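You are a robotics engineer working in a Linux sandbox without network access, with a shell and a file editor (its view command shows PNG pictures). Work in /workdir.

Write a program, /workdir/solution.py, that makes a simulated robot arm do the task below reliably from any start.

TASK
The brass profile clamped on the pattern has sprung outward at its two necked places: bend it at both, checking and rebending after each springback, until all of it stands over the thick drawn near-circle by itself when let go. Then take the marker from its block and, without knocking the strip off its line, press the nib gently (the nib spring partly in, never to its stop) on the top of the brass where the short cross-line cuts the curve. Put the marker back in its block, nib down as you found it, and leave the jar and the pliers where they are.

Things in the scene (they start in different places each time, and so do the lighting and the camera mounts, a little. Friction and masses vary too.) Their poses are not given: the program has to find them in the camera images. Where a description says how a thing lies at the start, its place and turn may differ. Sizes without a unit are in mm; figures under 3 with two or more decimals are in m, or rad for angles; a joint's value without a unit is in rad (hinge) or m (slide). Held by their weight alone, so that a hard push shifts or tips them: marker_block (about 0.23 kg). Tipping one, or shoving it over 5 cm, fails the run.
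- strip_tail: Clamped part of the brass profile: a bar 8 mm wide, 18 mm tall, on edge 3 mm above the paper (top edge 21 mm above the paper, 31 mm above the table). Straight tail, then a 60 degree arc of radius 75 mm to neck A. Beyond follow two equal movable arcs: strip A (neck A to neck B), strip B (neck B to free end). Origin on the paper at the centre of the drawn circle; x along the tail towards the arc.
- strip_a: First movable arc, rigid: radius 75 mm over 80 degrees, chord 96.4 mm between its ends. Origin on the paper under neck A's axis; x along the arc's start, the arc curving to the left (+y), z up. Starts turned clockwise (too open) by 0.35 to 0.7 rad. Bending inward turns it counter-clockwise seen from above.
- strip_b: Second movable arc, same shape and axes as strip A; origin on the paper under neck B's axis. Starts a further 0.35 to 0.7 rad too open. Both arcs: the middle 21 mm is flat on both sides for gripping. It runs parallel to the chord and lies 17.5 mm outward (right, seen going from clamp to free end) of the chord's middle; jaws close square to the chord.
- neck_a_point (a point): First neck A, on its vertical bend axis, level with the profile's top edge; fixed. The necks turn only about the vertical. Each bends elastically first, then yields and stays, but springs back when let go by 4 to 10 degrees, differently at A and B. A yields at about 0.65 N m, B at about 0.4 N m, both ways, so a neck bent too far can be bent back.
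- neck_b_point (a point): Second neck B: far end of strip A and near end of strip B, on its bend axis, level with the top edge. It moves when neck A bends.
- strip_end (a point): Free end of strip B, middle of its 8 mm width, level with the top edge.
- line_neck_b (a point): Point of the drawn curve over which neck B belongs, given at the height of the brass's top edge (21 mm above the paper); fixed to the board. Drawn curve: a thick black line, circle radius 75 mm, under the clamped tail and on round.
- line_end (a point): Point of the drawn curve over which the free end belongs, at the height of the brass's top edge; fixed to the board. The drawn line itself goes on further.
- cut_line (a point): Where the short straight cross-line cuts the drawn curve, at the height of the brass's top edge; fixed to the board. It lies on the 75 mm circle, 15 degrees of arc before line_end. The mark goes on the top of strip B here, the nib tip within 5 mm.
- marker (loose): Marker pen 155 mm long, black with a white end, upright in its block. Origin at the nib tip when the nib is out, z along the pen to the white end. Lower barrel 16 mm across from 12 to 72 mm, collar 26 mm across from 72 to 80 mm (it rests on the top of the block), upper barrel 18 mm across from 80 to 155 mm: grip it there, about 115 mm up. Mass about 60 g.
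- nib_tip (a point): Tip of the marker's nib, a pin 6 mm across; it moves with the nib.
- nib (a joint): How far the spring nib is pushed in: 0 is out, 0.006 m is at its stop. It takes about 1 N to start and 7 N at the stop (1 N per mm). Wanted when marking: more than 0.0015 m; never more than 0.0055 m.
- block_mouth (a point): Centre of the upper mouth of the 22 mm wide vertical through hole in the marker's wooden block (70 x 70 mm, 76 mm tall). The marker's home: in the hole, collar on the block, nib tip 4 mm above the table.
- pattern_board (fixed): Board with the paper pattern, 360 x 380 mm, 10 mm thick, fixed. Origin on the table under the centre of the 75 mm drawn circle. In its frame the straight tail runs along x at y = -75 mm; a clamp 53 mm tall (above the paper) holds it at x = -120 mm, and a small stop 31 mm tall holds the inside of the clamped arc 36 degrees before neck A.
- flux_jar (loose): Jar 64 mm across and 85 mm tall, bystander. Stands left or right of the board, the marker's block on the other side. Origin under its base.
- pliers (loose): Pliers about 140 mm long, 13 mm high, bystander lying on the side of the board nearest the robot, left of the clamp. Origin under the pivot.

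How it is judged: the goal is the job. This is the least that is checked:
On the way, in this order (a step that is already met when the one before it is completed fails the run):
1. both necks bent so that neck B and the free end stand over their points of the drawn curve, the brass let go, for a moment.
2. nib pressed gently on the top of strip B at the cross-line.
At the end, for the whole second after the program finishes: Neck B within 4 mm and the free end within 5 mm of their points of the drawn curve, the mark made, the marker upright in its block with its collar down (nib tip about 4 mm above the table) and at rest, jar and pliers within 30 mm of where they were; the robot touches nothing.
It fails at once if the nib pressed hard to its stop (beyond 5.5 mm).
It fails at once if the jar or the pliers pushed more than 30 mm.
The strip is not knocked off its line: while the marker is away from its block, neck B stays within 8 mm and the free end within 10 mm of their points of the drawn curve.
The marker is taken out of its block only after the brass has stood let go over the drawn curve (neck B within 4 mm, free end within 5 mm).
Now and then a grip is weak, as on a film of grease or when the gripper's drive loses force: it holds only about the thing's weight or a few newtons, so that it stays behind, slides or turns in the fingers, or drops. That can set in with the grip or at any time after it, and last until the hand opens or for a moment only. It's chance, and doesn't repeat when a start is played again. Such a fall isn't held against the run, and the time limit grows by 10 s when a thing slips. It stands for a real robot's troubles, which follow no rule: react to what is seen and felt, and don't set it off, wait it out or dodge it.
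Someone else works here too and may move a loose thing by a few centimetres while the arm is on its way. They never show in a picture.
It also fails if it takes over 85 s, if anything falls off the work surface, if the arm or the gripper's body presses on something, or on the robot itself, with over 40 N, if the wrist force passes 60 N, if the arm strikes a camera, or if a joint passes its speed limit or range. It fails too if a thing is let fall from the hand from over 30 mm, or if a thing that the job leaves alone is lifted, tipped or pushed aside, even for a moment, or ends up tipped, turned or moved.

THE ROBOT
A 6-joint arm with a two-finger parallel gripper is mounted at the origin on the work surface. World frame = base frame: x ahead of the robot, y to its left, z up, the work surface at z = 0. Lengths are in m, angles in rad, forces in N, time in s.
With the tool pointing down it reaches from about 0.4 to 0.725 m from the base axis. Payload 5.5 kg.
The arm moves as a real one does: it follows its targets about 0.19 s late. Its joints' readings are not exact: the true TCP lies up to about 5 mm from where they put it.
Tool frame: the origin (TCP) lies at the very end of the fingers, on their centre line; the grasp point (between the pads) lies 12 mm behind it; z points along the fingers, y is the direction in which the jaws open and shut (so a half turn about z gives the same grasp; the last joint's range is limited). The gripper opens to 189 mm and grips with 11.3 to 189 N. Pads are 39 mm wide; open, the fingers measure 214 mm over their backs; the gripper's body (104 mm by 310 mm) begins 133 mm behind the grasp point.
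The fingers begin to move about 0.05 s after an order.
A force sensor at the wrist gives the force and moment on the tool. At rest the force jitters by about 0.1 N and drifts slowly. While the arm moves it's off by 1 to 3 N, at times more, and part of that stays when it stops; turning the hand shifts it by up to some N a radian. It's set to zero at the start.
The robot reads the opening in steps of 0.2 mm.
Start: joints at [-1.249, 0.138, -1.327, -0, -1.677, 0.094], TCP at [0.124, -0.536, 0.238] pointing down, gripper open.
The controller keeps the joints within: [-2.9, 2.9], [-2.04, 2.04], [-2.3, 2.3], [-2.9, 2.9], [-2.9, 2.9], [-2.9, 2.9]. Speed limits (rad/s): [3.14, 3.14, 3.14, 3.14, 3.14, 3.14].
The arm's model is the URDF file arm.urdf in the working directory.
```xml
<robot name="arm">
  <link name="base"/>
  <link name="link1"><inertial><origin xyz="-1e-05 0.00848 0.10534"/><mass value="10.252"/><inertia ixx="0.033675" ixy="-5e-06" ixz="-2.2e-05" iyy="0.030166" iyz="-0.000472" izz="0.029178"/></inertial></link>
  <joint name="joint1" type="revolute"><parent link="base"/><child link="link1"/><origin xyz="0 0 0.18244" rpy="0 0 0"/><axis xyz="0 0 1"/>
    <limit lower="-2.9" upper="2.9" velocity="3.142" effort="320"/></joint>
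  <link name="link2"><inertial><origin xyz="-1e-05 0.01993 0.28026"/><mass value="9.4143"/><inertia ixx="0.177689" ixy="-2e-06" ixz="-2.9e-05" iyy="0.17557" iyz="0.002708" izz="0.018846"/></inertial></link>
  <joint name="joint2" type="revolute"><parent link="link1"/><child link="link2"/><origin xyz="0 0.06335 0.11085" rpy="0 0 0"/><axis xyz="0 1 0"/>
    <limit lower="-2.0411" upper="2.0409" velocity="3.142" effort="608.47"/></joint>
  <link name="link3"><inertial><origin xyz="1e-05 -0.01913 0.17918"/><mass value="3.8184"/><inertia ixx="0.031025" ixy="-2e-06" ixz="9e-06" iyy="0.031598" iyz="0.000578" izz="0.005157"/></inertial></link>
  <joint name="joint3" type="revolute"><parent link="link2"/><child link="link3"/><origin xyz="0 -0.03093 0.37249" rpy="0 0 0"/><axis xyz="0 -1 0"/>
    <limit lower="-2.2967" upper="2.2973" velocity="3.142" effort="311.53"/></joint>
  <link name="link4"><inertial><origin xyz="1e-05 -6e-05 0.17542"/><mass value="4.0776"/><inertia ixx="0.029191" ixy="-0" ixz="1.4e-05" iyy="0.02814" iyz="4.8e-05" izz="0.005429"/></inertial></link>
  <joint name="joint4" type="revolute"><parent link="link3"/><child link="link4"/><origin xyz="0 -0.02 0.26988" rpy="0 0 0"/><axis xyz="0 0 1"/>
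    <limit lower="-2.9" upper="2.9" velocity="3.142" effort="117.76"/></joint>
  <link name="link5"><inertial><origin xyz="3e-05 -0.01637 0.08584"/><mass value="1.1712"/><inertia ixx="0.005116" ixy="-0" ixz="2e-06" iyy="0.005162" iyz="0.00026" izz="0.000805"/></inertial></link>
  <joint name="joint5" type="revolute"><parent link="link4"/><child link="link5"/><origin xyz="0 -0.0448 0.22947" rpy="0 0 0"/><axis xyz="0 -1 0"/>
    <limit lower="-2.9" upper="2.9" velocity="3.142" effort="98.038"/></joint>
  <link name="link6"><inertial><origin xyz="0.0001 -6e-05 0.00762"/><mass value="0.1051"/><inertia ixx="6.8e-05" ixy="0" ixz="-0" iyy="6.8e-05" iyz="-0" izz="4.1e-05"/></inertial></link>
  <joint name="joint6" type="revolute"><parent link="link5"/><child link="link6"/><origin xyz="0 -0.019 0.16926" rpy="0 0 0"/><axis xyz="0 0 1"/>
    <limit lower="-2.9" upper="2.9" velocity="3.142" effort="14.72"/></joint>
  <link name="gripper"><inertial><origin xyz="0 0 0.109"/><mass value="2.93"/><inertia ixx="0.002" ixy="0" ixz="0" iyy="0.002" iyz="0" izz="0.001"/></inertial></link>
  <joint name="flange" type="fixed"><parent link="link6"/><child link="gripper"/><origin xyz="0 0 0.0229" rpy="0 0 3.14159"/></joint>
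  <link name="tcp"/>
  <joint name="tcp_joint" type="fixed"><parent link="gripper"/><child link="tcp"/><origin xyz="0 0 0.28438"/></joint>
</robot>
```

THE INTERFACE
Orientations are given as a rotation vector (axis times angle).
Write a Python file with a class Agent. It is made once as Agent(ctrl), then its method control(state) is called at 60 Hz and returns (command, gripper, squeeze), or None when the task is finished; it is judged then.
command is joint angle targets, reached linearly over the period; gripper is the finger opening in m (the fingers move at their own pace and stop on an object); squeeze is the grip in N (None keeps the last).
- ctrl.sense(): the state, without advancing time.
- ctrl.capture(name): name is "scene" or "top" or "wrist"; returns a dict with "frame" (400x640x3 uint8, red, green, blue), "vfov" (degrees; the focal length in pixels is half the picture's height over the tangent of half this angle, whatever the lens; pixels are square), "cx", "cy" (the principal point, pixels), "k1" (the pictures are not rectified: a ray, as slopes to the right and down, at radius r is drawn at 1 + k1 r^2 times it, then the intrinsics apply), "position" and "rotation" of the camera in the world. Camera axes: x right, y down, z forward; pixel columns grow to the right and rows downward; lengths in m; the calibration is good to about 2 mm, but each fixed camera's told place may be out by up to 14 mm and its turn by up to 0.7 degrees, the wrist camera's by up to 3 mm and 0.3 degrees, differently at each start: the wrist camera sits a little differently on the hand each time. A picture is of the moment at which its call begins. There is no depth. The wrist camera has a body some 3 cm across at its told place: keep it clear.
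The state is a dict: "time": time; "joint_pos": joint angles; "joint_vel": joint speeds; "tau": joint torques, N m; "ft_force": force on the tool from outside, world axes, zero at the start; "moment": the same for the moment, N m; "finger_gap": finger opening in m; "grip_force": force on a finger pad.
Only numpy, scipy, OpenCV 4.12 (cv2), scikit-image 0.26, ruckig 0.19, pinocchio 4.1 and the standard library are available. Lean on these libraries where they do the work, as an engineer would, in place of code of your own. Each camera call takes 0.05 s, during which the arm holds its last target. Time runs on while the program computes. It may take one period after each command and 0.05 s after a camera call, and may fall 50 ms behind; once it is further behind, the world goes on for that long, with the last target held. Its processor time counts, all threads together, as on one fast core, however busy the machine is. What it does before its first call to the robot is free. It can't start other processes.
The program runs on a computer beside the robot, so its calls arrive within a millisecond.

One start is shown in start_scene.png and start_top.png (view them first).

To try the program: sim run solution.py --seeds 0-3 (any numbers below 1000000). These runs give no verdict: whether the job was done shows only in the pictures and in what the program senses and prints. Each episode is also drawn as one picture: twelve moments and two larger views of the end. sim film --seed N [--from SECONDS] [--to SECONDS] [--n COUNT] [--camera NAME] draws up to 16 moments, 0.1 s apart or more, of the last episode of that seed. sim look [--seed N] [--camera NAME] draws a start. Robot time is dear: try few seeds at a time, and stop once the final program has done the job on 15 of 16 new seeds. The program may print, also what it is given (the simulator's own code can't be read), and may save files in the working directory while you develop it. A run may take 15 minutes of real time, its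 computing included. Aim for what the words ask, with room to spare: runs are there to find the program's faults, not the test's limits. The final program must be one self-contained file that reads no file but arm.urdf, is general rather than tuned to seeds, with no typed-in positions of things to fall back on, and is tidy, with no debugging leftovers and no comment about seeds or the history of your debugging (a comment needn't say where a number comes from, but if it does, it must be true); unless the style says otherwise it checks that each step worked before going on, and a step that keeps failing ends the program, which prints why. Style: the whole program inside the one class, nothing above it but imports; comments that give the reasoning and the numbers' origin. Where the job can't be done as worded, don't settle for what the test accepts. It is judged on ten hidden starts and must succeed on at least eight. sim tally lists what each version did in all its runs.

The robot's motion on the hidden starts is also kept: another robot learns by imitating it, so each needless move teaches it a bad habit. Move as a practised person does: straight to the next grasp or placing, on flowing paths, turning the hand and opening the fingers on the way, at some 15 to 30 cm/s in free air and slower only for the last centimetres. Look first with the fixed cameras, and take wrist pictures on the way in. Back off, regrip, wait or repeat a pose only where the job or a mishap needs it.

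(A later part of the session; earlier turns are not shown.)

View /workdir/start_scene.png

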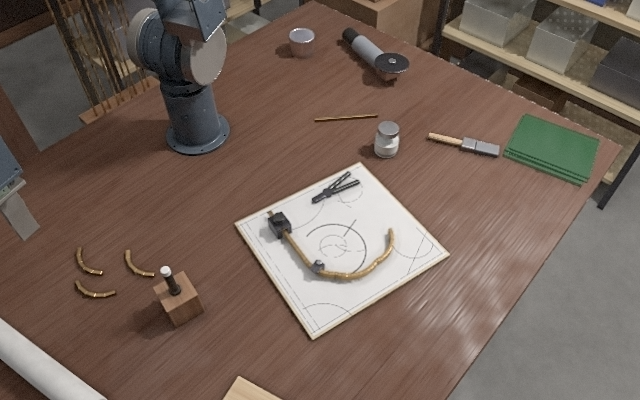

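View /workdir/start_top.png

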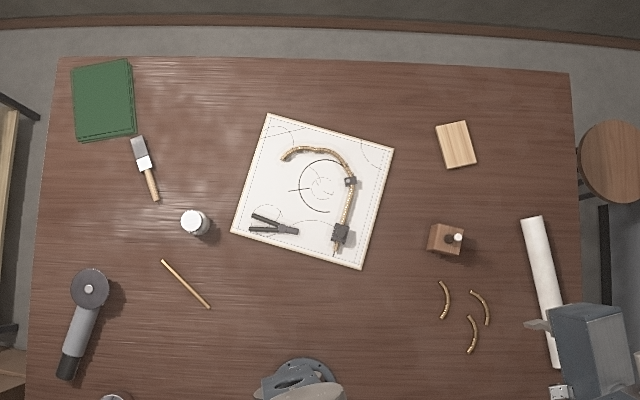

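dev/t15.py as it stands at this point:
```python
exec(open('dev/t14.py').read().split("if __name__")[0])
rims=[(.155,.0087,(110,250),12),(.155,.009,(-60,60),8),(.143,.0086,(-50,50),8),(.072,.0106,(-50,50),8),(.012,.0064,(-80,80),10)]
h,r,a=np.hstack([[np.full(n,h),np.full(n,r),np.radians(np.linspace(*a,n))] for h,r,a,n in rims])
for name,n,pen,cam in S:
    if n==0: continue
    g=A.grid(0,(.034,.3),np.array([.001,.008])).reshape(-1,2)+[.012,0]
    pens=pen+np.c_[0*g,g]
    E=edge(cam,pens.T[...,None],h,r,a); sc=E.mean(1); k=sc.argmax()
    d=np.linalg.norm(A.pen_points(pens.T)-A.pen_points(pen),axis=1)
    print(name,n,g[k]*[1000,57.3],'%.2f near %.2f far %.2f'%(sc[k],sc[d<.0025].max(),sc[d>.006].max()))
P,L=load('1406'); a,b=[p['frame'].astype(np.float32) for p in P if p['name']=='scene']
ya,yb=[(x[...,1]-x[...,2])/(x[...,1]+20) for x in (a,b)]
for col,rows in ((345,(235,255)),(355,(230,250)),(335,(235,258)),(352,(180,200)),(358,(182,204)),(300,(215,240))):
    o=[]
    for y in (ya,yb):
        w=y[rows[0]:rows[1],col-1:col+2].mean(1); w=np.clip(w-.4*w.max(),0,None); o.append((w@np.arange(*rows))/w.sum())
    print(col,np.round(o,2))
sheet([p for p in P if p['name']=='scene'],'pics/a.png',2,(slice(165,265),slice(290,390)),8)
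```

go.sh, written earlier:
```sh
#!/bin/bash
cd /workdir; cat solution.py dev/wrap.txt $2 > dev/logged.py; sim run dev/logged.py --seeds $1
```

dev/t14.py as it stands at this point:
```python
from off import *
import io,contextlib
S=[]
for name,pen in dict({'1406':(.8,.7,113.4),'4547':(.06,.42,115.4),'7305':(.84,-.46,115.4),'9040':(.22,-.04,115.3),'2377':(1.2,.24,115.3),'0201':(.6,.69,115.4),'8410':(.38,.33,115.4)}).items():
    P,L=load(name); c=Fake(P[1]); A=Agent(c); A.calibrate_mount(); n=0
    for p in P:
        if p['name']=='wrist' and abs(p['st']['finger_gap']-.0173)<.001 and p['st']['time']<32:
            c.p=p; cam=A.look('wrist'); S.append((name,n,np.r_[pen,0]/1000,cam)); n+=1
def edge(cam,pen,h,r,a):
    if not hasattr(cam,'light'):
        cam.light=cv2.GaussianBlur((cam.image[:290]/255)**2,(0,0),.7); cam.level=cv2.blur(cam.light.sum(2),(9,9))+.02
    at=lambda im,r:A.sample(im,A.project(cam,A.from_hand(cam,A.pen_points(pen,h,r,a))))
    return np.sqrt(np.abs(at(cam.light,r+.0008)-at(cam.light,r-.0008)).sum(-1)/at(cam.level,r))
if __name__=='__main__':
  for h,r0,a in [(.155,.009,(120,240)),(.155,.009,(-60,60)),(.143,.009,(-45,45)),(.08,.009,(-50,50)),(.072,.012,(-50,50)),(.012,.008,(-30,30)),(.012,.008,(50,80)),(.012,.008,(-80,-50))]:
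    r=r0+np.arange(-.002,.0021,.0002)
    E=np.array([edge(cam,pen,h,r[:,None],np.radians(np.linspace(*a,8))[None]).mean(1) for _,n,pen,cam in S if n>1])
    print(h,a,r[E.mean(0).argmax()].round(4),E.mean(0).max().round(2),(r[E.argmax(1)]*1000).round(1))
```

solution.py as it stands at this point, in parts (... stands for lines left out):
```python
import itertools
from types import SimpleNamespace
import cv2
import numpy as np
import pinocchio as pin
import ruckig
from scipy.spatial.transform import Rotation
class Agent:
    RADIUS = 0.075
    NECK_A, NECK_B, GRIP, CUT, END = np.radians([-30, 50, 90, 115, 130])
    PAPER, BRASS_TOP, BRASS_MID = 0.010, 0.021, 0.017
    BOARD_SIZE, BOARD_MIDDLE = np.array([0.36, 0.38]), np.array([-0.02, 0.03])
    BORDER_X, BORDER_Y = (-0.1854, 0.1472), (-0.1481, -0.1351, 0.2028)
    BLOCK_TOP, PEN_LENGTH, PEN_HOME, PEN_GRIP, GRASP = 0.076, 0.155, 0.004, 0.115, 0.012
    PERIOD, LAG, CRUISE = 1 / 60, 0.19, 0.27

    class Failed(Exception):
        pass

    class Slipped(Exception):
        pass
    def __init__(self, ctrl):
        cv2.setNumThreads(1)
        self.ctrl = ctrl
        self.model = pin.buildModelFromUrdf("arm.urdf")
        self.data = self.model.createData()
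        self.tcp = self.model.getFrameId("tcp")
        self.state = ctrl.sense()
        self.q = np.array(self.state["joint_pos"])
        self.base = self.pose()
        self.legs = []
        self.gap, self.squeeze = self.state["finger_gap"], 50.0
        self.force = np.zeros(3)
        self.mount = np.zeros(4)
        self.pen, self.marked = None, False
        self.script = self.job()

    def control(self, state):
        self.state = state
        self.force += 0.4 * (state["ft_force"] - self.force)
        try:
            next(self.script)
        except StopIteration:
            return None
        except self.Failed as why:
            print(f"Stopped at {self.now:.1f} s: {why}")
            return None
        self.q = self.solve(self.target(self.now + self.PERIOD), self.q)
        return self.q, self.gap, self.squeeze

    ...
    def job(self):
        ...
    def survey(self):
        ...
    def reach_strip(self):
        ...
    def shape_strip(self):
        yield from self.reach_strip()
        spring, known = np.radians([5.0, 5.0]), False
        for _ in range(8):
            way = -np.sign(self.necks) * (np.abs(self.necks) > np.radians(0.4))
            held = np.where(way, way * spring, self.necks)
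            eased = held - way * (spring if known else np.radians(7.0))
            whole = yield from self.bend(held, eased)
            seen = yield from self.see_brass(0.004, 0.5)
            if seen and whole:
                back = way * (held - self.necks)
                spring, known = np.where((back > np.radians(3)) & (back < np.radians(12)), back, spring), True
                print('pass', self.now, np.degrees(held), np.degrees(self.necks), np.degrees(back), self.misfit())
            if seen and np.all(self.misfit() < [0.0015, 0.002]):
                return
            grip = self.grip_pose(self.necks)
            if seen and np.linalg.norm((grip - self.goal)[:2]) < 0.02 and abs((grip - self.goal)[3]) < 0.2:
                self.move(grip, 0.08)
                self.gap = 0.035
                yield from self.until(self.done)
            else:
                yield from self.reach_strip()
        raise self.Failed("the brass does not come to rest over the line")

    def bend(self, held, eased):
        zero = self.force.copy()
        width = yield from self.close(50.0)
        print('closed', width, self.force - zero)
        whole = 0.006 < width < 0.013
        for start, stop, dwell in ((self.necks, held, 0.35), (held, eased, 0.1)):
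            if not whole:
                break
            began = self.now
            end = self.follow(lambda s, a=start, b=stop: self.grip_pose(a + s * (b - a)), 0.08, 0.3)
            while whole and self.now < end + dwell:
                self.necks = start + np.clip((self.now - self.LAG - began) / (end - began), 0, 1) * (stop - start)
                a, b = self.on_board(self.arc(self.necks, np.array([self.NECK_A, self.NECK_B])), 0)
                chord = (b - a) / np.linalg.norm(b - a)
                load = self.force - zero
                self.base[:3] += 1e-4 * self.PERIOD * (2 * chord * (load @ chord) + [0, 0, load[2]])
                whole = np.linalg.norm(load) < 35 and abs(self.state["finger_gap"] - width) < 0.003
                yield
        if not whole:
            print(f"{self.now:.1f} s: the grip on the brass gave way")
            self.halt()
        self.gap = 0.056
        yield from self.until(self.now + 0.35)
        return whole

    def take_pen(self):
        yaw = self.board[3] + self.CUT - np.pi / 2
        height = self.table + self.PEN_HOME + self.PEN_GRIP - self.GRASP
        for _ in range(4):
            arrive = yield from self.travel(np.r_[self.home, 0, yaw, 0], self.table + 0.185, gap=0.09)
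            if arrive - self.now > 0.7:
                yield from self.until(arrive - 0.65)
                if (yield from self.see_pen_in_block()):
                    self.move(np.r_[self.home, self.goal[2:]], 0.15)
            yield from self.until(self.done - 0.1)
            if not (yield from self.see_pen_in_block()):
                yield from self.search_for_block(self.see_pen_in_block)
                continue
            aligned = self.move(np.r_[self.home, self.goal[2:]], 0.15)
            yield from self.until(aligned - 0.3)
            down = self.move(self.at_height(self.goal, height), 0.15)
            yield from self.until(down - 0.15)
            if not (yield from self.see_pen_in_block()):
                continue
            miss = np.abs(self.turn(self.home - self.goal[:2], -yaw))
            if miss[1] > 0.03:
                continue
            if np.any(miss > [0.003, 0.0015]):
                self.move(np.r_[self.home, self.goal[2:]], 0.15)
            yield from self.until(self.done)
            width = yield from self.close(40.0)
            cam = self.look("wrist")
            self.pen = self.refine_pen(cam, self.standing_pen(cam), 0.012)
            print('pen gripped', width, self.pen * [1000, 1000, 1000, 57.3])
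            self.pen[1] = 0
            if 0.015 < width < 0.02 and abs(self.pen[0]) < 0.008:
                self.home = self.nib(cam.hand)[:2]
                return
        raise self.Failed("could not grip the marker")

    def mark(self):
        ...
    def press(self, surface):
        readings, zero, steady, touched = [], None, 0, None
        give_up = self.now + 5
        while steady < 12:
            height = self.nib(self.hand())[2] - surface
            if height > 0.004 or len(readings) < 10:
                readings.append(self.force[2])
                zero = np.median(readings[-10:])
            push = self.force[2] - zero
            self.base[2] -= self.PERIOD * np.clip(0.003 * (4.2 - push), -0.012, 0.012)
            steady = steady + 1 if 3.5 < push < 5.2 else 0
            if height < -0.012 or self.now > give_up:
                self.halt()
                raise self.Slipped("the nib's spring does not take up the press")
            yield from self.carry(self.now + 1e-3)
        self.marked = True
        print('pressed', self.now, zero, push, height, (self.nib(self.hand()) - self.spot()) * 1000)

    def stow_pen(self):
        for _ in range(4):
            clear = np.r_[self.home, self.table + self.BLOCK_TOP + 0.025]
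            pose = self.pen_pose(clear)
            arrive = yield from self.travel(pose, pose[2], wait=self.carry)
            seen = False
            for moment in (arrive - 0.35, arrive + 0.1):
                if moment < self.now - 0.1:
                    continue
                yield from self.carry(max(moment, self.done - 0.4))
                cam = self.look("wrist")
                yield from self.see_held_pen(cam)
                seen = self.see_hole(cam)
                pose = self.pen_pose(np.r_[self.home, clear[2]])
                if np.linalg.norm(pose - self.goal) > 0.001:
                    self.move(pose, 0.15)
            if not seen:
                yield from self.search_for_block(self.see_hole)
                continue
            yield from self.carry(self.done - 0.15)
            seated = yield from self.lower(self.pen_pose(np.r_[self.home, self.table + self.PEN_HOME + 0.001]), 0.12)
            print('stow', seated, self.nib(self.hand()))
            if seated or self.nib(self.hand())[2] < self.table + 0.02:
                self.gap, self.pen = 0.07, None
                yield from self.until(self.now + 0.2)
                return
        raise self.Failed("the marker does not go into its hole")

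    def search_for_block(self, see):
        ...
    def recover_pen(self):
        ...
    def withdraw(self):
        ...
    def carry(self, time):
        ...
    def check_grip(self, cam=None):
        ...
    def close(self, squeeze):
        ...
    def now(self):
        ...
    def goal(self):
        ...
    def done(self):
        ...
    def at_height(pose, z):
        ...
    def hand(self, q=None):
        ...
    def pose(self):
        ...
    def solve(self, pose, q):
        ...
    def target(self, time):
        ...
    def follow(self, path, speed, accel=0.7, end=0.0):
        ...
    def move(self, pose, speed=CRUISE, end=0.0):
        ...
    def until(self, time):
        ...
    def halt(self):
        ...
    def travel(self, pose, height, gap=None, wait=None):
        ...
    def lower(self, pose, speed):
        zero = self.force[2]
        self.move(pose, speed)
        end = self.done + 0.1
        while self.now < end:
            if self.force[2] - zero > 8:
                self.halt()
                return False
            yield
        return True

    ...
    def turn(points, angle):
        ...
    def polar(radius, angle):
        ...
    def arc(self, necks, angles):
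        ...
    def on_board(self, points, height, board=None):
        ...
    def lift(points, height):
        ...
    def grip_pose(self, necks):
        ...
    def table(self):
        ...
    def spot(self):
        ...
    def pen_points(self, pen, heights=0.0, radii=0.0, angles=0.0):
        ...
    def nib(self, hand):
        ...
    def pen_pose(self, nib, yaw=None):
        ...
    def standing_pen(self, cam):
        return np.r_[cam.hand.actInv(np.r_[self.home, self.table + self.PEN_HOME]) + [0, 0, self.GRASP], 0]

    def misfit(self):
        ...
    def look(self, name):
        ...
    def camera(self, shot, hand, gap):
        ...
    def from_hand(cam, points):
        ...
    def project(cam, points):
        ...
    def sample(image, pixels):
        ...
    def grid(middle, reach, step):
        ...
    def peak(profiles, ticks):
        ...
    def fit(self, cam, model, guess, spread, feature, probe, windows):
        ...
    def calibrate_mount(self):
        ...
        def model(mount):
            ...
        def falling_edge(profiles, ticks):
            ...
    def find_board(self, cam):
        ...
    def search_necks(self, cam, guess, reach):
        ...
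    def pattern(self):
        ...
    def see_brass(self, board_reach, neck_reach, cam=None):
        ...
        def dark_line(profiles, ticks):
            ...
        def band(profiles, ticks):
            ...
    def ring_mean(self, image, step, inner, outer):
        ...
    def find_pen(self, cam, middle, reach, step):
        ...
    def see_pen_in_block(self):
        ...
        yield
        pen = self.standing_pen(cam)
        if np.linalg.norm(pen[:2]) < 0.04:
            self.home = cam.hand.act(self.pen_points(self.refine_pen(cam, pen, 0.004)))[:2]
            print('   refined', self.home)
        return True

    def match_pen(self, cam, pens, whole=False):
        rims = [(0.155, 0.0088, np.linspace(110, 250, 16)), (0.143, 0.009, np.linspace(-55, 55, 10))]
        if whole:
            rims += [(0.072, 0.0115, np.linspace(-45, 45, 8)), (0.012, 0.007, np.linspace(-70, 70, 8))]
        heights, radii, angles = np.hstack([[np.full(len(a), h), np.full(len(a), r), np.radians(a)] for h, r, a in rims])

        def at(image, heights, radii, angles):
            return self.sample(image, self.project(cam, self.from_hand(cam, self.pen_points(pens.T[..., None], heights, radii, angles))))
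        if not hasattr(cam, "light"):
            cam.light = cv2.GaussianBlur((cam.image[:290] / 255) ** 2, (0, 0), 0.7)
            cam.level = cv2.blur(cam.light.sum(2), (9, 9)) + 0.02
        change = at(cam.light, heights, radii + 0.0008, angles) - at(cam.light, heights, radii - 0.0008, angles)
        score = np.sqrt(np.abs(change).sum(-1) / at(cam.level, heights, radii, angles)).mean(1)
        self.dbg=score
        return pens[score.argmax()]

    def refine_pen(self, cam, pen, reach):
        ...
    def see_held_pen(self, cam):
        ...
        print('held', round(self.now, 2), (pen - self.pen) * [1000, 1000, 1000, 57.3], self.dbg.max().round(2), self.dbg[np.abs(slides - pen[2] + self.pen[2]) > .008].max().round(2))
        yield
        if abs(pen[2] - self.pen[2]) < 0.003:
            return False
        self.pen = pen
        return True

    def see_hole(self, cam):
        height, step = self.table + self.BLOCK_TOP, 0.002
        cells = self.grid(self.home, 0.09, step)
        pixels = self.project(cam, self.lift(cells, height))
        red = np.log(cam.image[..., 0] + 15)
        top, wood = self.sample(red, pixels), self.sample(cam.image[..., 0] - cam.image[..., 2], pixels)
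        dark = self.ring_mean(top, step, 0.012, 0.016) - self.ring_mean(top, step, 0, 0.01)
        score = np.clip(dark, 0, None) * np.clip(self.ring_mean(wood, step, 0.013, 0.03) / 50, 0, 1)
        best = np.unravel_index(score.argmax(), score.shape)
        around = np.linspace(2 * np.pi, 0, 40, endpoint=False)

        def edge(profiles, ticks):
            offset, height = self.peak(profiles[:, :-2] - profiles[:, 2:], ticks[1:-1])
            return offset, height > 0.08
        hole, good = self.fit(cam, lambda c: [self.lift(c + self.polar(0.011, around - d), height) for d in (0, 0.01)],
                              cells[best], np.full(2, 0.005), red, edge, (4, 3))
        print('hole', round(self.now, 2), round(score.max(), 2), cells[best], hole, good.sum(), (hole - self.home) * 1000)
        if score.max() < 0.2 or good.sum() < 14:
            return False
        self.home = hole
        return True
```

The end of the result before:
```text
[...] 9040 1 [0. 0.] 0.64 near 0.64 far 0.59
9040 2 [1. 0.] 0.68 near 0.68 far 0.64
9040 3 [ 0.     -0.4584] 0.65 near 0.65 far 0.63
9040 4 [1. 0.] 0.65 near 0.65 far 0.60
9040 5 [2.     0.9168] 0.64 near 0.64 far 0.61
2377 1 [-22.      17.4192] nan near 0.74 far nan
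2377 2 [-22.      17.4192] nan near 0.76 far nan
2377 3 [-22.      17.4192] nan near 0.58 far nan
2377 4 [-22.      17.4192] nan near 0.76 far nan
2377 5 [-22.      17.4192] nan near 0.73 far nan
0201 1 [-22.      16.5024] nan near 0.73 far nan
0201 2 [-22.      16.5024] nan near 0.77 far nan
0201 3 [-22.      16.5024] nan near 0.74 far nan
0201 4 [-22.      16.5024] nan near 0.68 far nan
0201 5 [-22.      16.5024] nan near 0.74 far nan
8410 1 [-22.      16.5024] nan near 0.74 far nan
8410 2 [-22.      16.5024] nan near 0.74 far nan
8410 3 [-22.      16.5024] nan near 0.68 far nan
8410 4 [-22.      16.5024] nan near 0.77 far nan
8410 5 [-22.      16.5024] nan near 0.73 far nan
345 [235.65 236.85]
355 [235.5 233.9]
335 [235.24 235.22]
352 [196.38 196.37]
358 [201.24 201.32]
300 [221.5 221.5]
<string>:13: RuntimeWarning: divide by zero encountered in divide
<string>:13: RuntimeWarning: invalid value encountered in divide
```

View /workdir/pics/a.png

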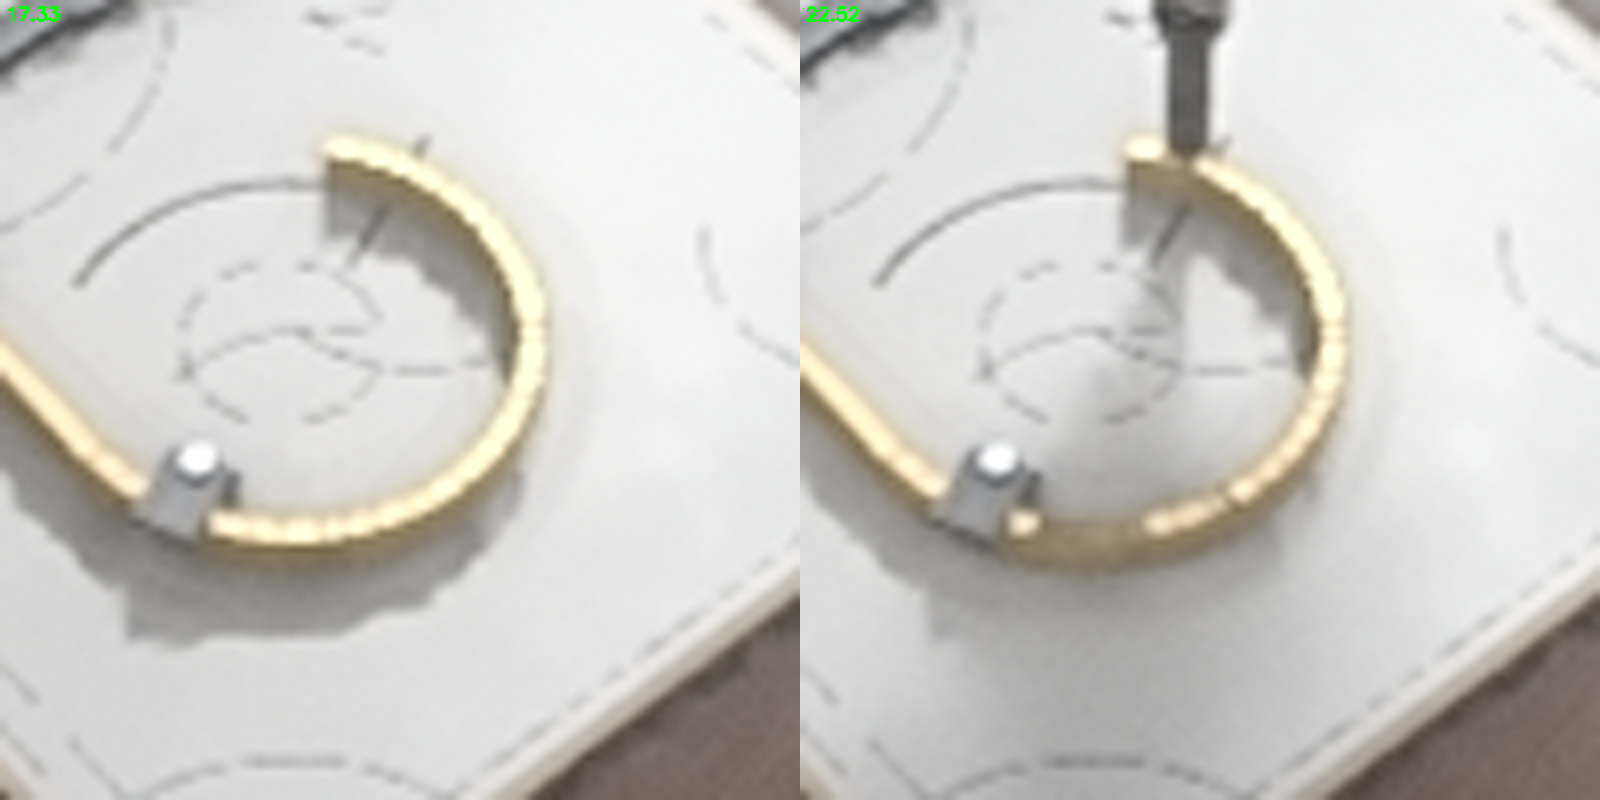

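```bash
cd /workdir; sed -i 's/\/at(cam.level,r))/\/(at(cam.level,r)+1e-3))/' dev/t14.py; sed -i 's/^    E=edge(cam,pens.T.*/    E=edge(cam,pens.T[...,None],h,r,a); at=lambda im,*x:A.sample(im,A.project(cam,A.from_hand(cam,A.pen_points(pens.T[...,None],*x)))); ca=np.radians([-40,-20,0,20,40]); dk=np.log(at(cam.light,.076,.0088,ca).sum(-1)+.02).mean(1)-np.log(at(cam.light,.155,.003,ca*4).sum(-1)+.02).mean(1); sc=E.mean(1)-.05*dk; k=sc.argmax()/; /^P,L=load/,$d' dev/t15.py; python dev/t15.py
```

```text
1406 1 [-21.      14.2104] 1.29 near 0.71 far 1.29
1406 2 [-19.      16.5024] 3.55 near 0.72 far 3.55
1406 3 [-19.      16.5024] 1.39 near 0.71 far 1.39
1406 4 [-19.      16.5024] 1.44 near 0.65 far 1.44
1406 5 [-21.      14.2104] 1.31 near 0.68 far 1.31
1406 6 [-21.      14.2104] 1.30 near 0.72 far 1.30
4547 1 [-22.     16.044] 1.49 near 0.84 far 1.49
4547 2 [-22.     16.044] 1.49 near 0.83 far 1.49
4547 3 [-22.     16.044] 1.51 near 0.76 far 1.51
4547 4 [-22.     16.044] 1.44 near 0.79 far 1.44
4547 5 [-22.     16.044] 1.58 near 0.83 far 1.58
7305 1 [-1.     -0.4584] 0.86 near 0.86 far 0.74
7305 2 [0. 0.] 0.73 near 0.73 far 0.65
7305 3 [0. 0.] 0.73 near 0.73 far 0.64
7305 4 [0.     0.4584] 0.89 near 0.89 far 0.75
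7305 5 [0.     0.4584] 0.85 near 0.85 far 0.79
9040 1 [0. 0.] 0.70 near 0.70 far 0.65
9040 2 [1. 0.] 0.73 near 0.73 far 0.65
9040 3 [ 1.     -0.4584] 0.71 near 0.71 far 0.63
9040 4 [1. 0.] 0.72 near 0.72 far 0.69
9040 5 [2.     0.9168] 0.70 near 0.70 far 0.69
2377 1 [-22.      16.9608] 2.26 near 0.91 far 2.26
2377 2 [-22.      16.9608] 1.34 near 0.89 far 1.34
2377 3 [-22.      16.9608] 1.36 near 0.69 far 1.36
2377 4 [-22.      16.9608] 2.05 near 0.94 far 2.05
2377 5 [-22.      16.9608] 2.18 near 0.91 far 2.18
0201 1 [-22.     16.044] 1.44 near 0.84 far 1.44
0201 2 [-22.     16.044] 1.59 near 0.88 far 1.59
0201 3 [-22.     16.044] 1.72 near 0.85 far 1.72
0201 4 [-22.     16.044] 1.61 near 0.79 far 1.61
0201 5 [-22.     16.044] 1.62 near 0.85 far 1.62
8410 1 [-21.      16.9608] 1.37 near 0.89 far 1.37
8410 2 [-21.      16.9608] 2.77 near 0.88 far 2.77
8410 3 [-21.      16.9608] 1.65 near 0.82 far 1.65
8410 4 [-21.      16.9608] 1.31 near 0.92 far 1.31
8410 5 [-21.      16.9608] 1.41 near 0.87 far 1.41
```

```bash
cd /workdir; sed -i 's/cam.image\[:290\]/cam.image[:310]/' dev/t14.py; python dev/t15.py
```

```text
1406 1 [2.     0.9168] 0.71 near 0.71 far 0.68
1406 2 [ 0.     -0.9168] 0.72 near 0.72 far 0.71
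1406 3 [ 0.     -0.9168] 0.71 near 0.71 far 0.66
1406 4 [-1.  0.] 0.65 near 0.65 far 0.59
1406 5 [1. 0.] 0.68 near 0.68 far 0.65
1406 6 [1.     0.4584] 0.72 near 0.72 far 0.67
4547 1 [1.     0.4584] 0.84 near 0.84 far 0.80
4547 2 [ 0.     -0.4584] 0.83 near 0.83 far 0.75
4547 3 [-1.     -0.4584] 0.76 near 0.76 far 0.71
4547 4 [-1.     -0.9168] 0.79 near 0.79 far 0.78
4547 5 [0. 0.] 0.83 near 0.83 far 0.78
7305 1 [-1.     -0.4584] 0.86 near 0.86 far 0.74
7305 2 [0. 0.] 0.73 near 0.73 far 0.65
7305 3 [0. 0.] 0.73 near 0.73 far 0.64
7305 4 [0.     0.4584] 0.89 near 0.89 far 0.75
7305 5 [0.     0.4584] 0.85 near 0.85 far 0.79
9040 1 [0. 0.] 0.70 near 0.70 far 0.65
9040 2 [1. 0.] 0.73 near 0.73 far 0.65
9040 3 [ 1.     -0.4584] 0.71 near 0.71 far 0.63
9040 4 [1. 0.] 0.72 near 0.72 far 0.69
9040 5 [2.     0.9168] 0.70 near 0.70 far 0.69
2377 1 [0. 0.] 0.91 near 0.91 far 0.81
2377 2 [0. 0.] 0.89 near 0.89 far 0.78
2377 3 [ 0.     -0.4584] 0.69 near 0.69 far 0.65
2377 4 [0. 0.] 0.94 near 0.94 far 0.81
2377 5 [0. 0.] 0.91 near 0.91 far 0.81
0201 1 [ 0.     -0.4584] 0.84 near 0.84 far 0.80
0201 2 [-1.     -0.9168] 0.88 near 0.88 far 0.81
0201 3 [-1.     -0.9168] 0.85 near 0.85 far 0.81
0201 4 [ 0.     -0.4584] 0.79 near 0.79 far 0.78
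0201 5 [0. 0.] 0.85 near 0.85 far 0.80
8410 1 [-1.     -0.4584] 0.89 near 0.89 far 0.77
8410 2 [-1.  0.] 0.88 near 0.88 far 0.76
8410 3 [-1.  0.] 0.82 near 0.82 far 0.70
8410 4 [0. 0.] 0.92 near 0.92 far 0.80
8410 5 [0. 0.] 0.87 near 0.87 far 0.80
```

```bash
cd /workdir; python - <<'E'
s=open('solution.py').read()
i=s.index("    def match_pen("); j=s.index("    def see_hole(")
s=s[:i]+'''    def score_pens(self, cam, pens, rims):
        heights, radii, angles = np.hstack([[np.full(n, h), np.full(n, r), np.radians(np.linspace(*arc, n))] for h, r, arc, n in rims])
        light = cv2.GaussianBlur((cam.image[:310] / 255) ** 2, (0, 0), 0.7)
        level = cv2.blur(light.sum(2), (9, 9))

        def at(image, heights, radii, angles):
            return self.sample(image, self.project(cam, self.from_hand(cam, self.pen_points(pens.T[..., None], heights, radii, angles))))
        change = at(light, heights, radii + 0.0008, angles) - at(light, heights, radii - 0.0008, angles)
        edges = np.sqrt(np.abs(change).sum(-1) / (at(level, heights, radii, angles) + 0.02)).mean(1)
        fan = np.radians([-40, -20, 0, 20, 40])
        white, black = (np.log(at(light, *where).sum(-1) + 0.02).mean(1) for where in ((0.155, 0.003, 4 * fan), (0.076, 0.0088, fan)))
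        return edges + 0.05 * (white - black)

    def refine_pen(self, cam, pen, reach):
        for span, step in ((reach, 0.001), (0.001, 0.0002)):
            shifts = self.grid(0, span, step).reshape(-1, 2)
            pens = pen + np.c_[shifts, 0 * shifts]
            pen = pens[self.score_pens(cam, pens, self.RIMS[:3]).argmax()]
        return pen

    def see_held_pen(self, cam):
        pen = self.pen
        for reach, step in (((0.044, 0.32), (0.002, 0.02)), ((0.003, 0.03), (0.0005, 0.005))):
            slips = self.grid(0, reach, np.array(step)).reshape(-1, 2)
            pens = pen + np.c_[0 * slips, slips]
            pens = pens[pens[:, 2] > 0.09]
            score = self.score_pens(cam, pens, self.RIMS)
            pen = pens[score.argmax()]
            yield
        slips = self.grid(0, (0.002, 0.02), np.array([0.0005, 0.005])).reshape(-1, 2)
        unmoved = self.score_pens(cam, self.pen + np.c_[0 * slips, slips], self.RIMS).max()
        print('held', round(self.now, 2), (pen - self.pen) * [1000, 1000, 1000, 57.3], score.max().round(2), unmoved.round(2))
        if score.max() < unmoved + 0.03:
            return False
        self.pen = pen
        return True

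'''+s[j:]
s=s.replace("    PERIOD, LAG","""    RIMS = ((0.155, 0.0087, (110, 250), 12), (0.155, 0.009, (-60, 60), 8), (0.143, 0.0086, (-50, 50), 8),
            (0.072, 0.0106, (-50, 50), 8), (0.012, 0.0064, (-80, 80), 10))
    PERIOD, LAG""")
i=s.index("    def bend("); j=s.index("    def take_pen(")
s=s[:i]+'''    def bend(self, held, eased):
        force, twist = self.force.copy(), self.twist
        width = yield from self.close(70.0)
        print('closed', width, self.force - force)
        whole = 0.006 < width < 0.013
        for start, stop, least, most in ((self.necks, held, 0.35, 0.9), (held, eased, 0.1, 0.1)):
            if not whole:
                break
            began = self.now
            end = self.follow(lambda s, a=start, b=stop: self.grip_pose(a + s * (b - a)), 0.08, 0.3)
            while whole and self.now < end + (least if abs(self.twist - twist) < 0.1 else most):
                self.necks = start + np.clip((self.now - self.LAG - began) / (end - began), 0, 1) * (stop - start)
                a, b = self.on_board(self.arc(self.necks, np.array([self.NECK_A, self.NECK_B])), 0)
                load = self.force - force
                self.base[:3] += self.PERIOD * (0.011 * (self.twist - twist) * (b - a) / np.linalg.norm(b - a) + [0, 0, 1e-4 * load[2]])
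                whole = np.linalg.norm(load) < 35 and abs(self.state["finger_gap"] - width) < 0.003
                yield
            print('   peak', round(self.now - end, 2), load, self.twist - twist)
        if not whole:
            print(f"{self.now:.1f} s: the grip on the brass gave way")
            self.halt()
        self.gap = 0.056
        yield from self.until(self.now + 0.35)
        return whole

'''+s[j:]
s=s.replace("self.force = np.zeros(3)","self.force, self.twist = np.zeros(3), 0.0").replace('''self.force)
        try:''','''self.force)
        self.twist += 0.4 * (state["moment"][2] - self.twist)
        try:''')
s=s.replace("np.radians(0.4))","np.radians(0.6))").replace("[0.0015, 0.002]","[0.0016, 0.0022]")
s=s.replace('''                self.gap = 0.035
                yield from self.until(self.done)''','''                self.gap = 0.035
                yield from self.until(self.done + 0.1)''')
s=s.replace('''            yield from self.until(self.done)
            width = yield from self.close(40.0)''','''            yield from self.until(self.done + 0.15)
            self.base[2] += 0.0005
            width = yield from self.close(40.0)
            print('   close force', self.force)''')
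s=s.replace("self.PEN_HOME + 0.001]","self.PEN_HOME]").replace("end = self.done + 0.1\n","end = self.done + 0.15\n")
s=s.replace("(4.2 - push)","(self.PRESS - push)").replace("3.5 < push < 5.2","abs(push - self.PRESS) < 0.6").replace("    PERIOD, LAG","    PRESS = 4.0\n    PERIOD, LAG")
open('solution.py','w').write(s)
E
cat > dev/h_press.txt <<'E'
    PRESS = 6.0
E
dev/go.sh 4-5;  dev/go.sh 9 dev/h_press.txt
```

```text
seed 4: ran (28.52 s, 0.17 s of it while the program computed)
  peaks (forces smoothed over 0.04 s; joint_speed as a share of its limit): {'wrist_N': 24.32, 'joint_speed': 0.29}
  printed:
    LOG 7305
    findpen 0.05 [0.43 0.58 0.74 0.19] [ 0.4575 -0.39  ]
    survey [ 0.5685  0.057   0.01   -0.05    0.      0.    ] [-0.565 -0.485] [ 0.4575 -0.39  ] [-1.2104 -1.2062 -1.3857  0.6099]
    see 4.07 [572.5  56.6   9.4] [-2.89 -0.    0.08] 180 [-32.41 -27.13] 35 36
    closed 0.009506 [2.0016 3.4113 1.4786]
       peak 0.35 [1.7978 6.6803 3.8983] -0.013598133288216744
       peak 0.1 [-0.0262  9.0982  6.6106] 0.3882349337889824
    see 8.65 [572.3  56.5   9.1] [-2.89  0.01  0.09] 92 [-1.04 -2.93] 35 30
    pass 8.65 [5. 5.] [-1.0389 -2.9326] [6.0389 7.9326] [0.0017 0.0072]
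    closed 0.009312 [-0.2551 -2.1711 -0.4686]
       peak 0.36 [ 1.0817  6.5975 -0.0429] -0.032534188551361476
       peak 0.11 [0.6751 7.3165 3.8571] 0.33550135316082885
    see 11.57 [572.3  56.5   9. ] [-2.91 -0.01  0.07] 95 [0.07 0.14] 35 31
    pass 11.5667 [6.0389 7.9326] [0.0674 0.1421] [5.9714 7.7905] [0.0001 0.0004]
    findpen 13.88 [0.03 0.07 0.44 0.02] [ 0.4555 -0.342 ]
    findpen 14.43 [0.52 0.69 0.76 0.05] [ 0.4655 -0.396 ]
       refined [ 0.4651 -0.3967]
    findpen 15.32 [0.56 0.61 0.9  0.1 ] [ 0.4671 -0.3967]
       refined [ 0.4659 -0.3968]
       close force [0.4499 0.1241 0.603 ]
    pen gripped 0.017266 [  0.5972  -0.5626 115.6345   0.    ]
    held 16.68 [0. 0. 0. 0.] 0.84 0.84
    held 18.93 [0. 0. 0. 0.] 0.72 0.72
    held 19.28 [0.     0.     0.     0.2865] 0.71 0.71
    see 19.33 [571.2  55.9   8.3] [-2.79 -0.02  0.01] 110 [-0.04  0.13] 35 36
    pressed 21.7167 -0.3320584316966553 3.7109200018789488 -0.007101271823888644 [ 0.0375  0.0266 -7.1298]
    held 24.32 [0.     0.     0.5    0.2865] 0.88 0.88
    hole 24.32 0.79 [ 0.4638 -0.3966] [ 0.4628 -0.3958] 29 [-3.0121  0.804 ]
    held 24.77 [0.    0.    1.    0.573] 0.84 0.84
    hole 24.77 0.61 [ 0.4648 -0.3958] [ 0.4626 -0.3957] 26 [-0.1345  0.1169]
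    stow True [ 0.4626 -0.3957  0.0039]
    findpen 27.07 [0.52 0.64 0.81 0.04] [ 0.4626 -0.3957]
       refined [ 0.4613 -0.3956]
    done 27.2167
seed 5: ran (29.47 s, 0.11 s of it while the program computed)
  peaks (forces smoothed over 0.04 s; joint_speed as a share of its limit): {'wrist_N': 25.57, 'joint_speed': 0.32}
  printed:
    LOG 9040
    findpen 0.05 [0.63 0.99 0.64 0.08] [ 0.4796 -0.4344]
    survey [ 0.5396 -0.0174  0.01   -0.2     0.      0.    ] [-0.325 -0.485] [ 0.4796 -0.4344] [-2.5734 -1.4885 -0.5853 -0.0123]
    see 3.66 [533.7 -17.5   9.8] [-9.84  0.    0.1 ] 166 [-21.48 -27.45] 35 36
    closed 0.009506 [1.9756 4.0117 1.522 ]
       peak 0.36 [1.989  6.9358 5.368 ] 0.0031368061903908184
       peak 0.1 [0.5431 8.1833 8.5077] 0.3531810956984433
    see 7.91 [534.2 -17.6   9.5] [-9.86 -0.01  0.09] 91 [ 0.49 -4.21] 35 30
    pass 7.9083 [5. 5.] [ 0.4936 -4.2061] [4.5064 9.2061] [0.0008 0.0061]
    closed 0.009312 [-0.2748 -1.9668 -0.3143]
       peak 0.36 [-4.196   9.1737  1.8665] 0.010357321396425413
       peak 0.11 [ 0.715  19.3403  4.8038] 0.9145867739227029
    see 10.49 [534.2 -17.5   9.5] [-9.88 -0.04  0.07] 93 [0.53 0.8 ] 35 31
    pass 10.4917 [0.4936 9.2061] [0.5347 0.8022] [0.     8.4039] [0.0009 0.0026]
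    closed 0.009506 [ 0.2664 -7.7938 -0.4516]
       peak 0.39 [ 4.1275 -9.4514 -0.2747] 0.09041408057450707
       peak 0.1 [ -1.6466 -20.6904  -4.159 ] -0.9571926908519988
    see 12.96 [534.2 -17.5   9.4] [-9.87 -0.05  0.07] 94 [ 0.62 -1.44] 35 31
    pass 12.9583 [ 0.5347 -8.4039] [ 0.6213 -1.4433] [0.     6.9606] [0.001  0.0016]
    findpen 15.11 [0.6  0.95 0.63 0.02] [ 0.4816 -0.4324]
    findpen 15.66 [0.3  0.5  0.59 0.01] [ 0.4816 -0.4324]
       refined [ 0.4814 -0.4324]
    findpen 16.44 [0.24 0.45 0.54 0.04] [ 0.4814 -0.4324]
       refined [ 0.4823 -0.4332]
       close force [-0.2968 -0.2699  1.5972]
    pen gripped 0.017266 [  0.9592  -0.0849 115.6133   0.    ]
    held 17.81 [0.     0.     0.     0.2865] 0.71 0.71
    held 19.93 [ 0.      0.     -0.5    -0.2865] 0.73 0.73
    held 20.27 [ 0.      0.     -0.5    -0.2865] 0.71 0.71
    see 20.32 [533.5 -18.1   8.7] [-9.84 -0.01  0.01] 109 [ 0.44 -1.55] 35 36
    pressed 22.7583 -0.24400753063668332 3.6440038047833627 -0.007417497601972661 [ 0.0218  0.0104 -7.4501]
    held 25.23 [ 0.   0.  -0.5  0. ] 0.71 0.71
    hole 25.23 0.78 [ 0.4804 -0.4302] [ 0.4804 -0.4327] 30 [-2.045  -0.4766]
    held 25.68 [0.     0.     1.     0.8595] 0.71 0.71
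    hole 25.68 0.65 [ 0.4824 -0.4307] [ 0.4795 -0.4317] 28 [-0.8759  1.0024]
    stow True [ 0.4798 -0.432   0.0054]
    findpen 28.02 [0.28 0.45 0.62 0.02] [ 0.4795 -0.4317]
       refined [ 0.4784 -0.4322]
    done 28.175
seed 4 drawn, picture: /workdir/pics/film_13_4.png
seed 5 drawn, picture: /workdir/pics/film_13_5.png
2 run
seed 9: ran (50.24 s, 0.11 s of it while the program computed)
  peaks (forces smoothed over 0.04 s; joint_speed as a share of its limit): {'wrist_N': 22.18, 'joint_speed': 0.31}
  printed:
    LOG 3590
    findpen 0.05 [0.43 0.71 0.61 0.11] [0.5356 0.2996]
    survey [ 0.5836 -0.0094  0.01    0.2     0.      0.    ] [-0.565 -0.725] [0.5356 0.2996] [-0.8699 -1.7109  0.446   0.5082]
    see 3.89 [562.6 -13.2  10.2] [11.76 -0.08  0.11] 209 [-34.61 -38.4 ] 35 36
    closed 0.009312 [1.0783 3.2023 1.2022]
       peak 0.36 [-0.7626  7.0239  5.3004] -0.05670611695578522
       peak 0.1 [-2.2192  8.8246  7.8924] 0.3579107617135866
    see 8.89 [562.5 -13.4  10.3] [11.72 -0.01  0.06] 89 [ 0.19 -3.69] 34 26
    pass 8.8917 [5. 5.] [ 0.1902 -3.6929] [4.8098 8.6929] [0.0003 0.0058]
    closed 0.009312 [ 3.4037 -9.8332 -1.7257]
       peak 0.36 [-7.4812  7.5603  1.6922] 0.0038940189422661275
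       peak 0.11 [-5.0643 12.8317  2.4687] 0.5793714793411352
    see 11.44 [562.5 -13.3  10.2] [11.72 -0.04  0.05] 96 [0.32 0.92] 35 22
    pass 11.4417 [0.1902 8.6929] [0.3152 0.9223] [0.     7.7705] [0.0005 0.0022]
    closed 0.009312 [ 1.9322 -4.0249 -0.263 ]
       peak 0.63 [ 8.9453 -7.935  -1.269 ] 0.09575658611978628
       peak 0.11 [  6.5897 -15.0093  -2.5044] -0.6806820627685297
    see 14.11 [562.5 -13.3  10.2] [11.72 -0.04  0.05] 94 [ 0.38 -1.22] 34 20
    pass 14.1083 [ 0.3152 -7.7705] [ 0.3846 -1.2179] [0.     6.5526] [0.0006 0.0014]
    findpen 15.31 [0.46 0.8  0.58 0.05] [0.5116 0.2956]
    findpen 15.86 [0.13 0.18 0.73 0.03] [0.5136 0.2916]
       refined [0.5138 0.2934]
    findpen 16.64 [0.24 0.39 0.62 0.06] [0.5178 0.2914]
       refined [0.5161 0.2929]
       close force [-0.4202  0.1858  0.0729]
    pen gripped 0.017266 [  0.4281   0.4199 114.5304   0.    ]
    held 18.18 [ 0.      0.      0.     -0.2865] 0.62 0.62
    held 19.39 [0. 0. 1. 0.] 0.58 0.58
    held 19.74 [  0.      0.    -19.     13.179] 0.57 0.52
    19.7 s: the marker has moved in the fingers
    held 21.44 [  0.       0.      21.     -12.8925] 0.6 0.55
    hole 21.44 0.68 [0.5156 0.295 ] [0.5152 0.2948] 40 [-0.3542  1.7336]
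    held 21.89 [ 0.   0.  -1.5  0. ] 0.56 0.56
    hole 21.89 0.65 [0.5152 0.2948] [0.5155 0.2938] 37 [ 0.2732 -0.9328]
    stow True [0.5154 0.2943 0.0063]
    findpen 23.96 [0.24 0.37 0.66 0.05] [0.5155 0.2938]
       refined [0.5141 0.292 ]
    findpen 24.51 [0.21 0.29 0.72 0.06] [0.5141 0.292 ]
       refined [0.5154 0.294 ]
    findpen 25.29 [0.21 0.33 0.62 0.07] [0.5174 0.292 ]
       refined [0.5162 0.2939]
       close force [-0.2448 -0.0584  0.5525]
    pen gripped 0.017266 [  0.2822   0.2931 115.6098   0.    ]
    held 26.66 [ 0.      0.     -0.5    -0.2865] 0.61 0.61
    held 27.88 [ 0.      0.      0.     -0.2865] 0.58 0.58
    held 28.23 [  0.       0.     -20.      12.8925] 0.59 0.53
    28.2 s: the marker has moved in the fingers
    held 29.94 [  0.      0.     21.    -12.606] 0.59 0.54
    hole 29.94 0.65 [0.5155 0.2945] [0.5144 0.2945] 40 [-1.0784  0.0038]
    held 30.39 [ 0.  0. -1.  0.] 0.57 0.57
    hole 30.39 0.66 [0.5144 0.2945] [0.5148 0.2933] 36 [ 0.3403 -1.2151]
    stow True [0.5149 0.2932 0.0062]
    findpen 32.51 [0.23 0.36 0.64 0.05] [0.5148 0.2933]
       refined [0.5134 0.2905]
    findpen 33.06 [0.23 0.3  0.76 0.06] [0.5134 0.2925]
       refined [0.5147 0.293 ]
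    findpen 33.84 [0.22 0.34 0.65 0.07] [0.5167 0.291 ]
       refined [0.5156 0.2921]
       close force [-0.325   0.1134  0.2258]
    pen gripped 0.017266 [ -0.1085   0.2587 115.6094   0.    ]
    held 35.21 [ 0.      0.     -0.5    -0.2865] 0.6 0.6
    held 36.42 [ 0.      0.     -2.      0.2865] 0.57 0.57
    held 36.77 [  0.       0.     -19.      13.4655] 0.58 0.53
    36.8 s: the marker has moved in the fingers
    held 38.48 [  0.       0.      20.     -13.4655] 0.6 0.55
    hole 38.48 0.66 [0.5126 0.2932] [0.5133 0.2937] 40 [-1.2399  0.5083]
    held 38.92 [ 0.      0.     -1.      0.2865] 0.55 0.55
    hole 38.92 0.65 [0.5133 0.2937] [0.5136 0.2929] 36 [ 0.2887 -0.8005]
    stow True [0.5135 0.2935 0.0062]
    findpen 40.99 [0.24 0.34 0.68 0.05] [0.5156 0.2929]
       refined [0.5127 0.2922]
    findpen 41.54 [0.22 0.31 0.71 0.06] [0.5127 0.2922]
       refined [0.5137 0.2922]
    findpen 42.33 [0.21 0.32 0.66 0.07] [0.5157 0.2922]
       refined [0.5147 0.2925]
       close force [-0.3954  0.4261 -0.7732]
    pen gripped 0.017266 [  0.717    0.3896 115.5966   0.    ]
    held 43.69 [ 0.      0.     -0.5    -0.2865] 0.6 0.6
    held 44.91 [ 0.      0.     -0.5    -0.2865] 0.57 0.57
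    held 45.26 [  0.       0.     -20.5     12.8925] 0.58 0.52
    45.3 s: the marker has moved in the fingers
    held 46.96 [  0.       0.      21.     -12.8925] 0.58 0.55
    hole 46.96 0.65 [0.5123 0.2927] [0.5128 0.2933] 40 [-1.5292  0.619 ]
    held 47.41 [ 0.  0. -1.  0.] 0.57 0.57
    hole 47.41 0.65 [0.5128 0.2933] [0.5132 0.2922] 37 [ 0.3863 -1.064 ]
    stow True [0.5132 0.2923 0.0062]
    Stopped at 48.9 s: the marker keeps slipping
seed 9 drawn, picture: /workdir/pics/film_14_9.png
1 run
```

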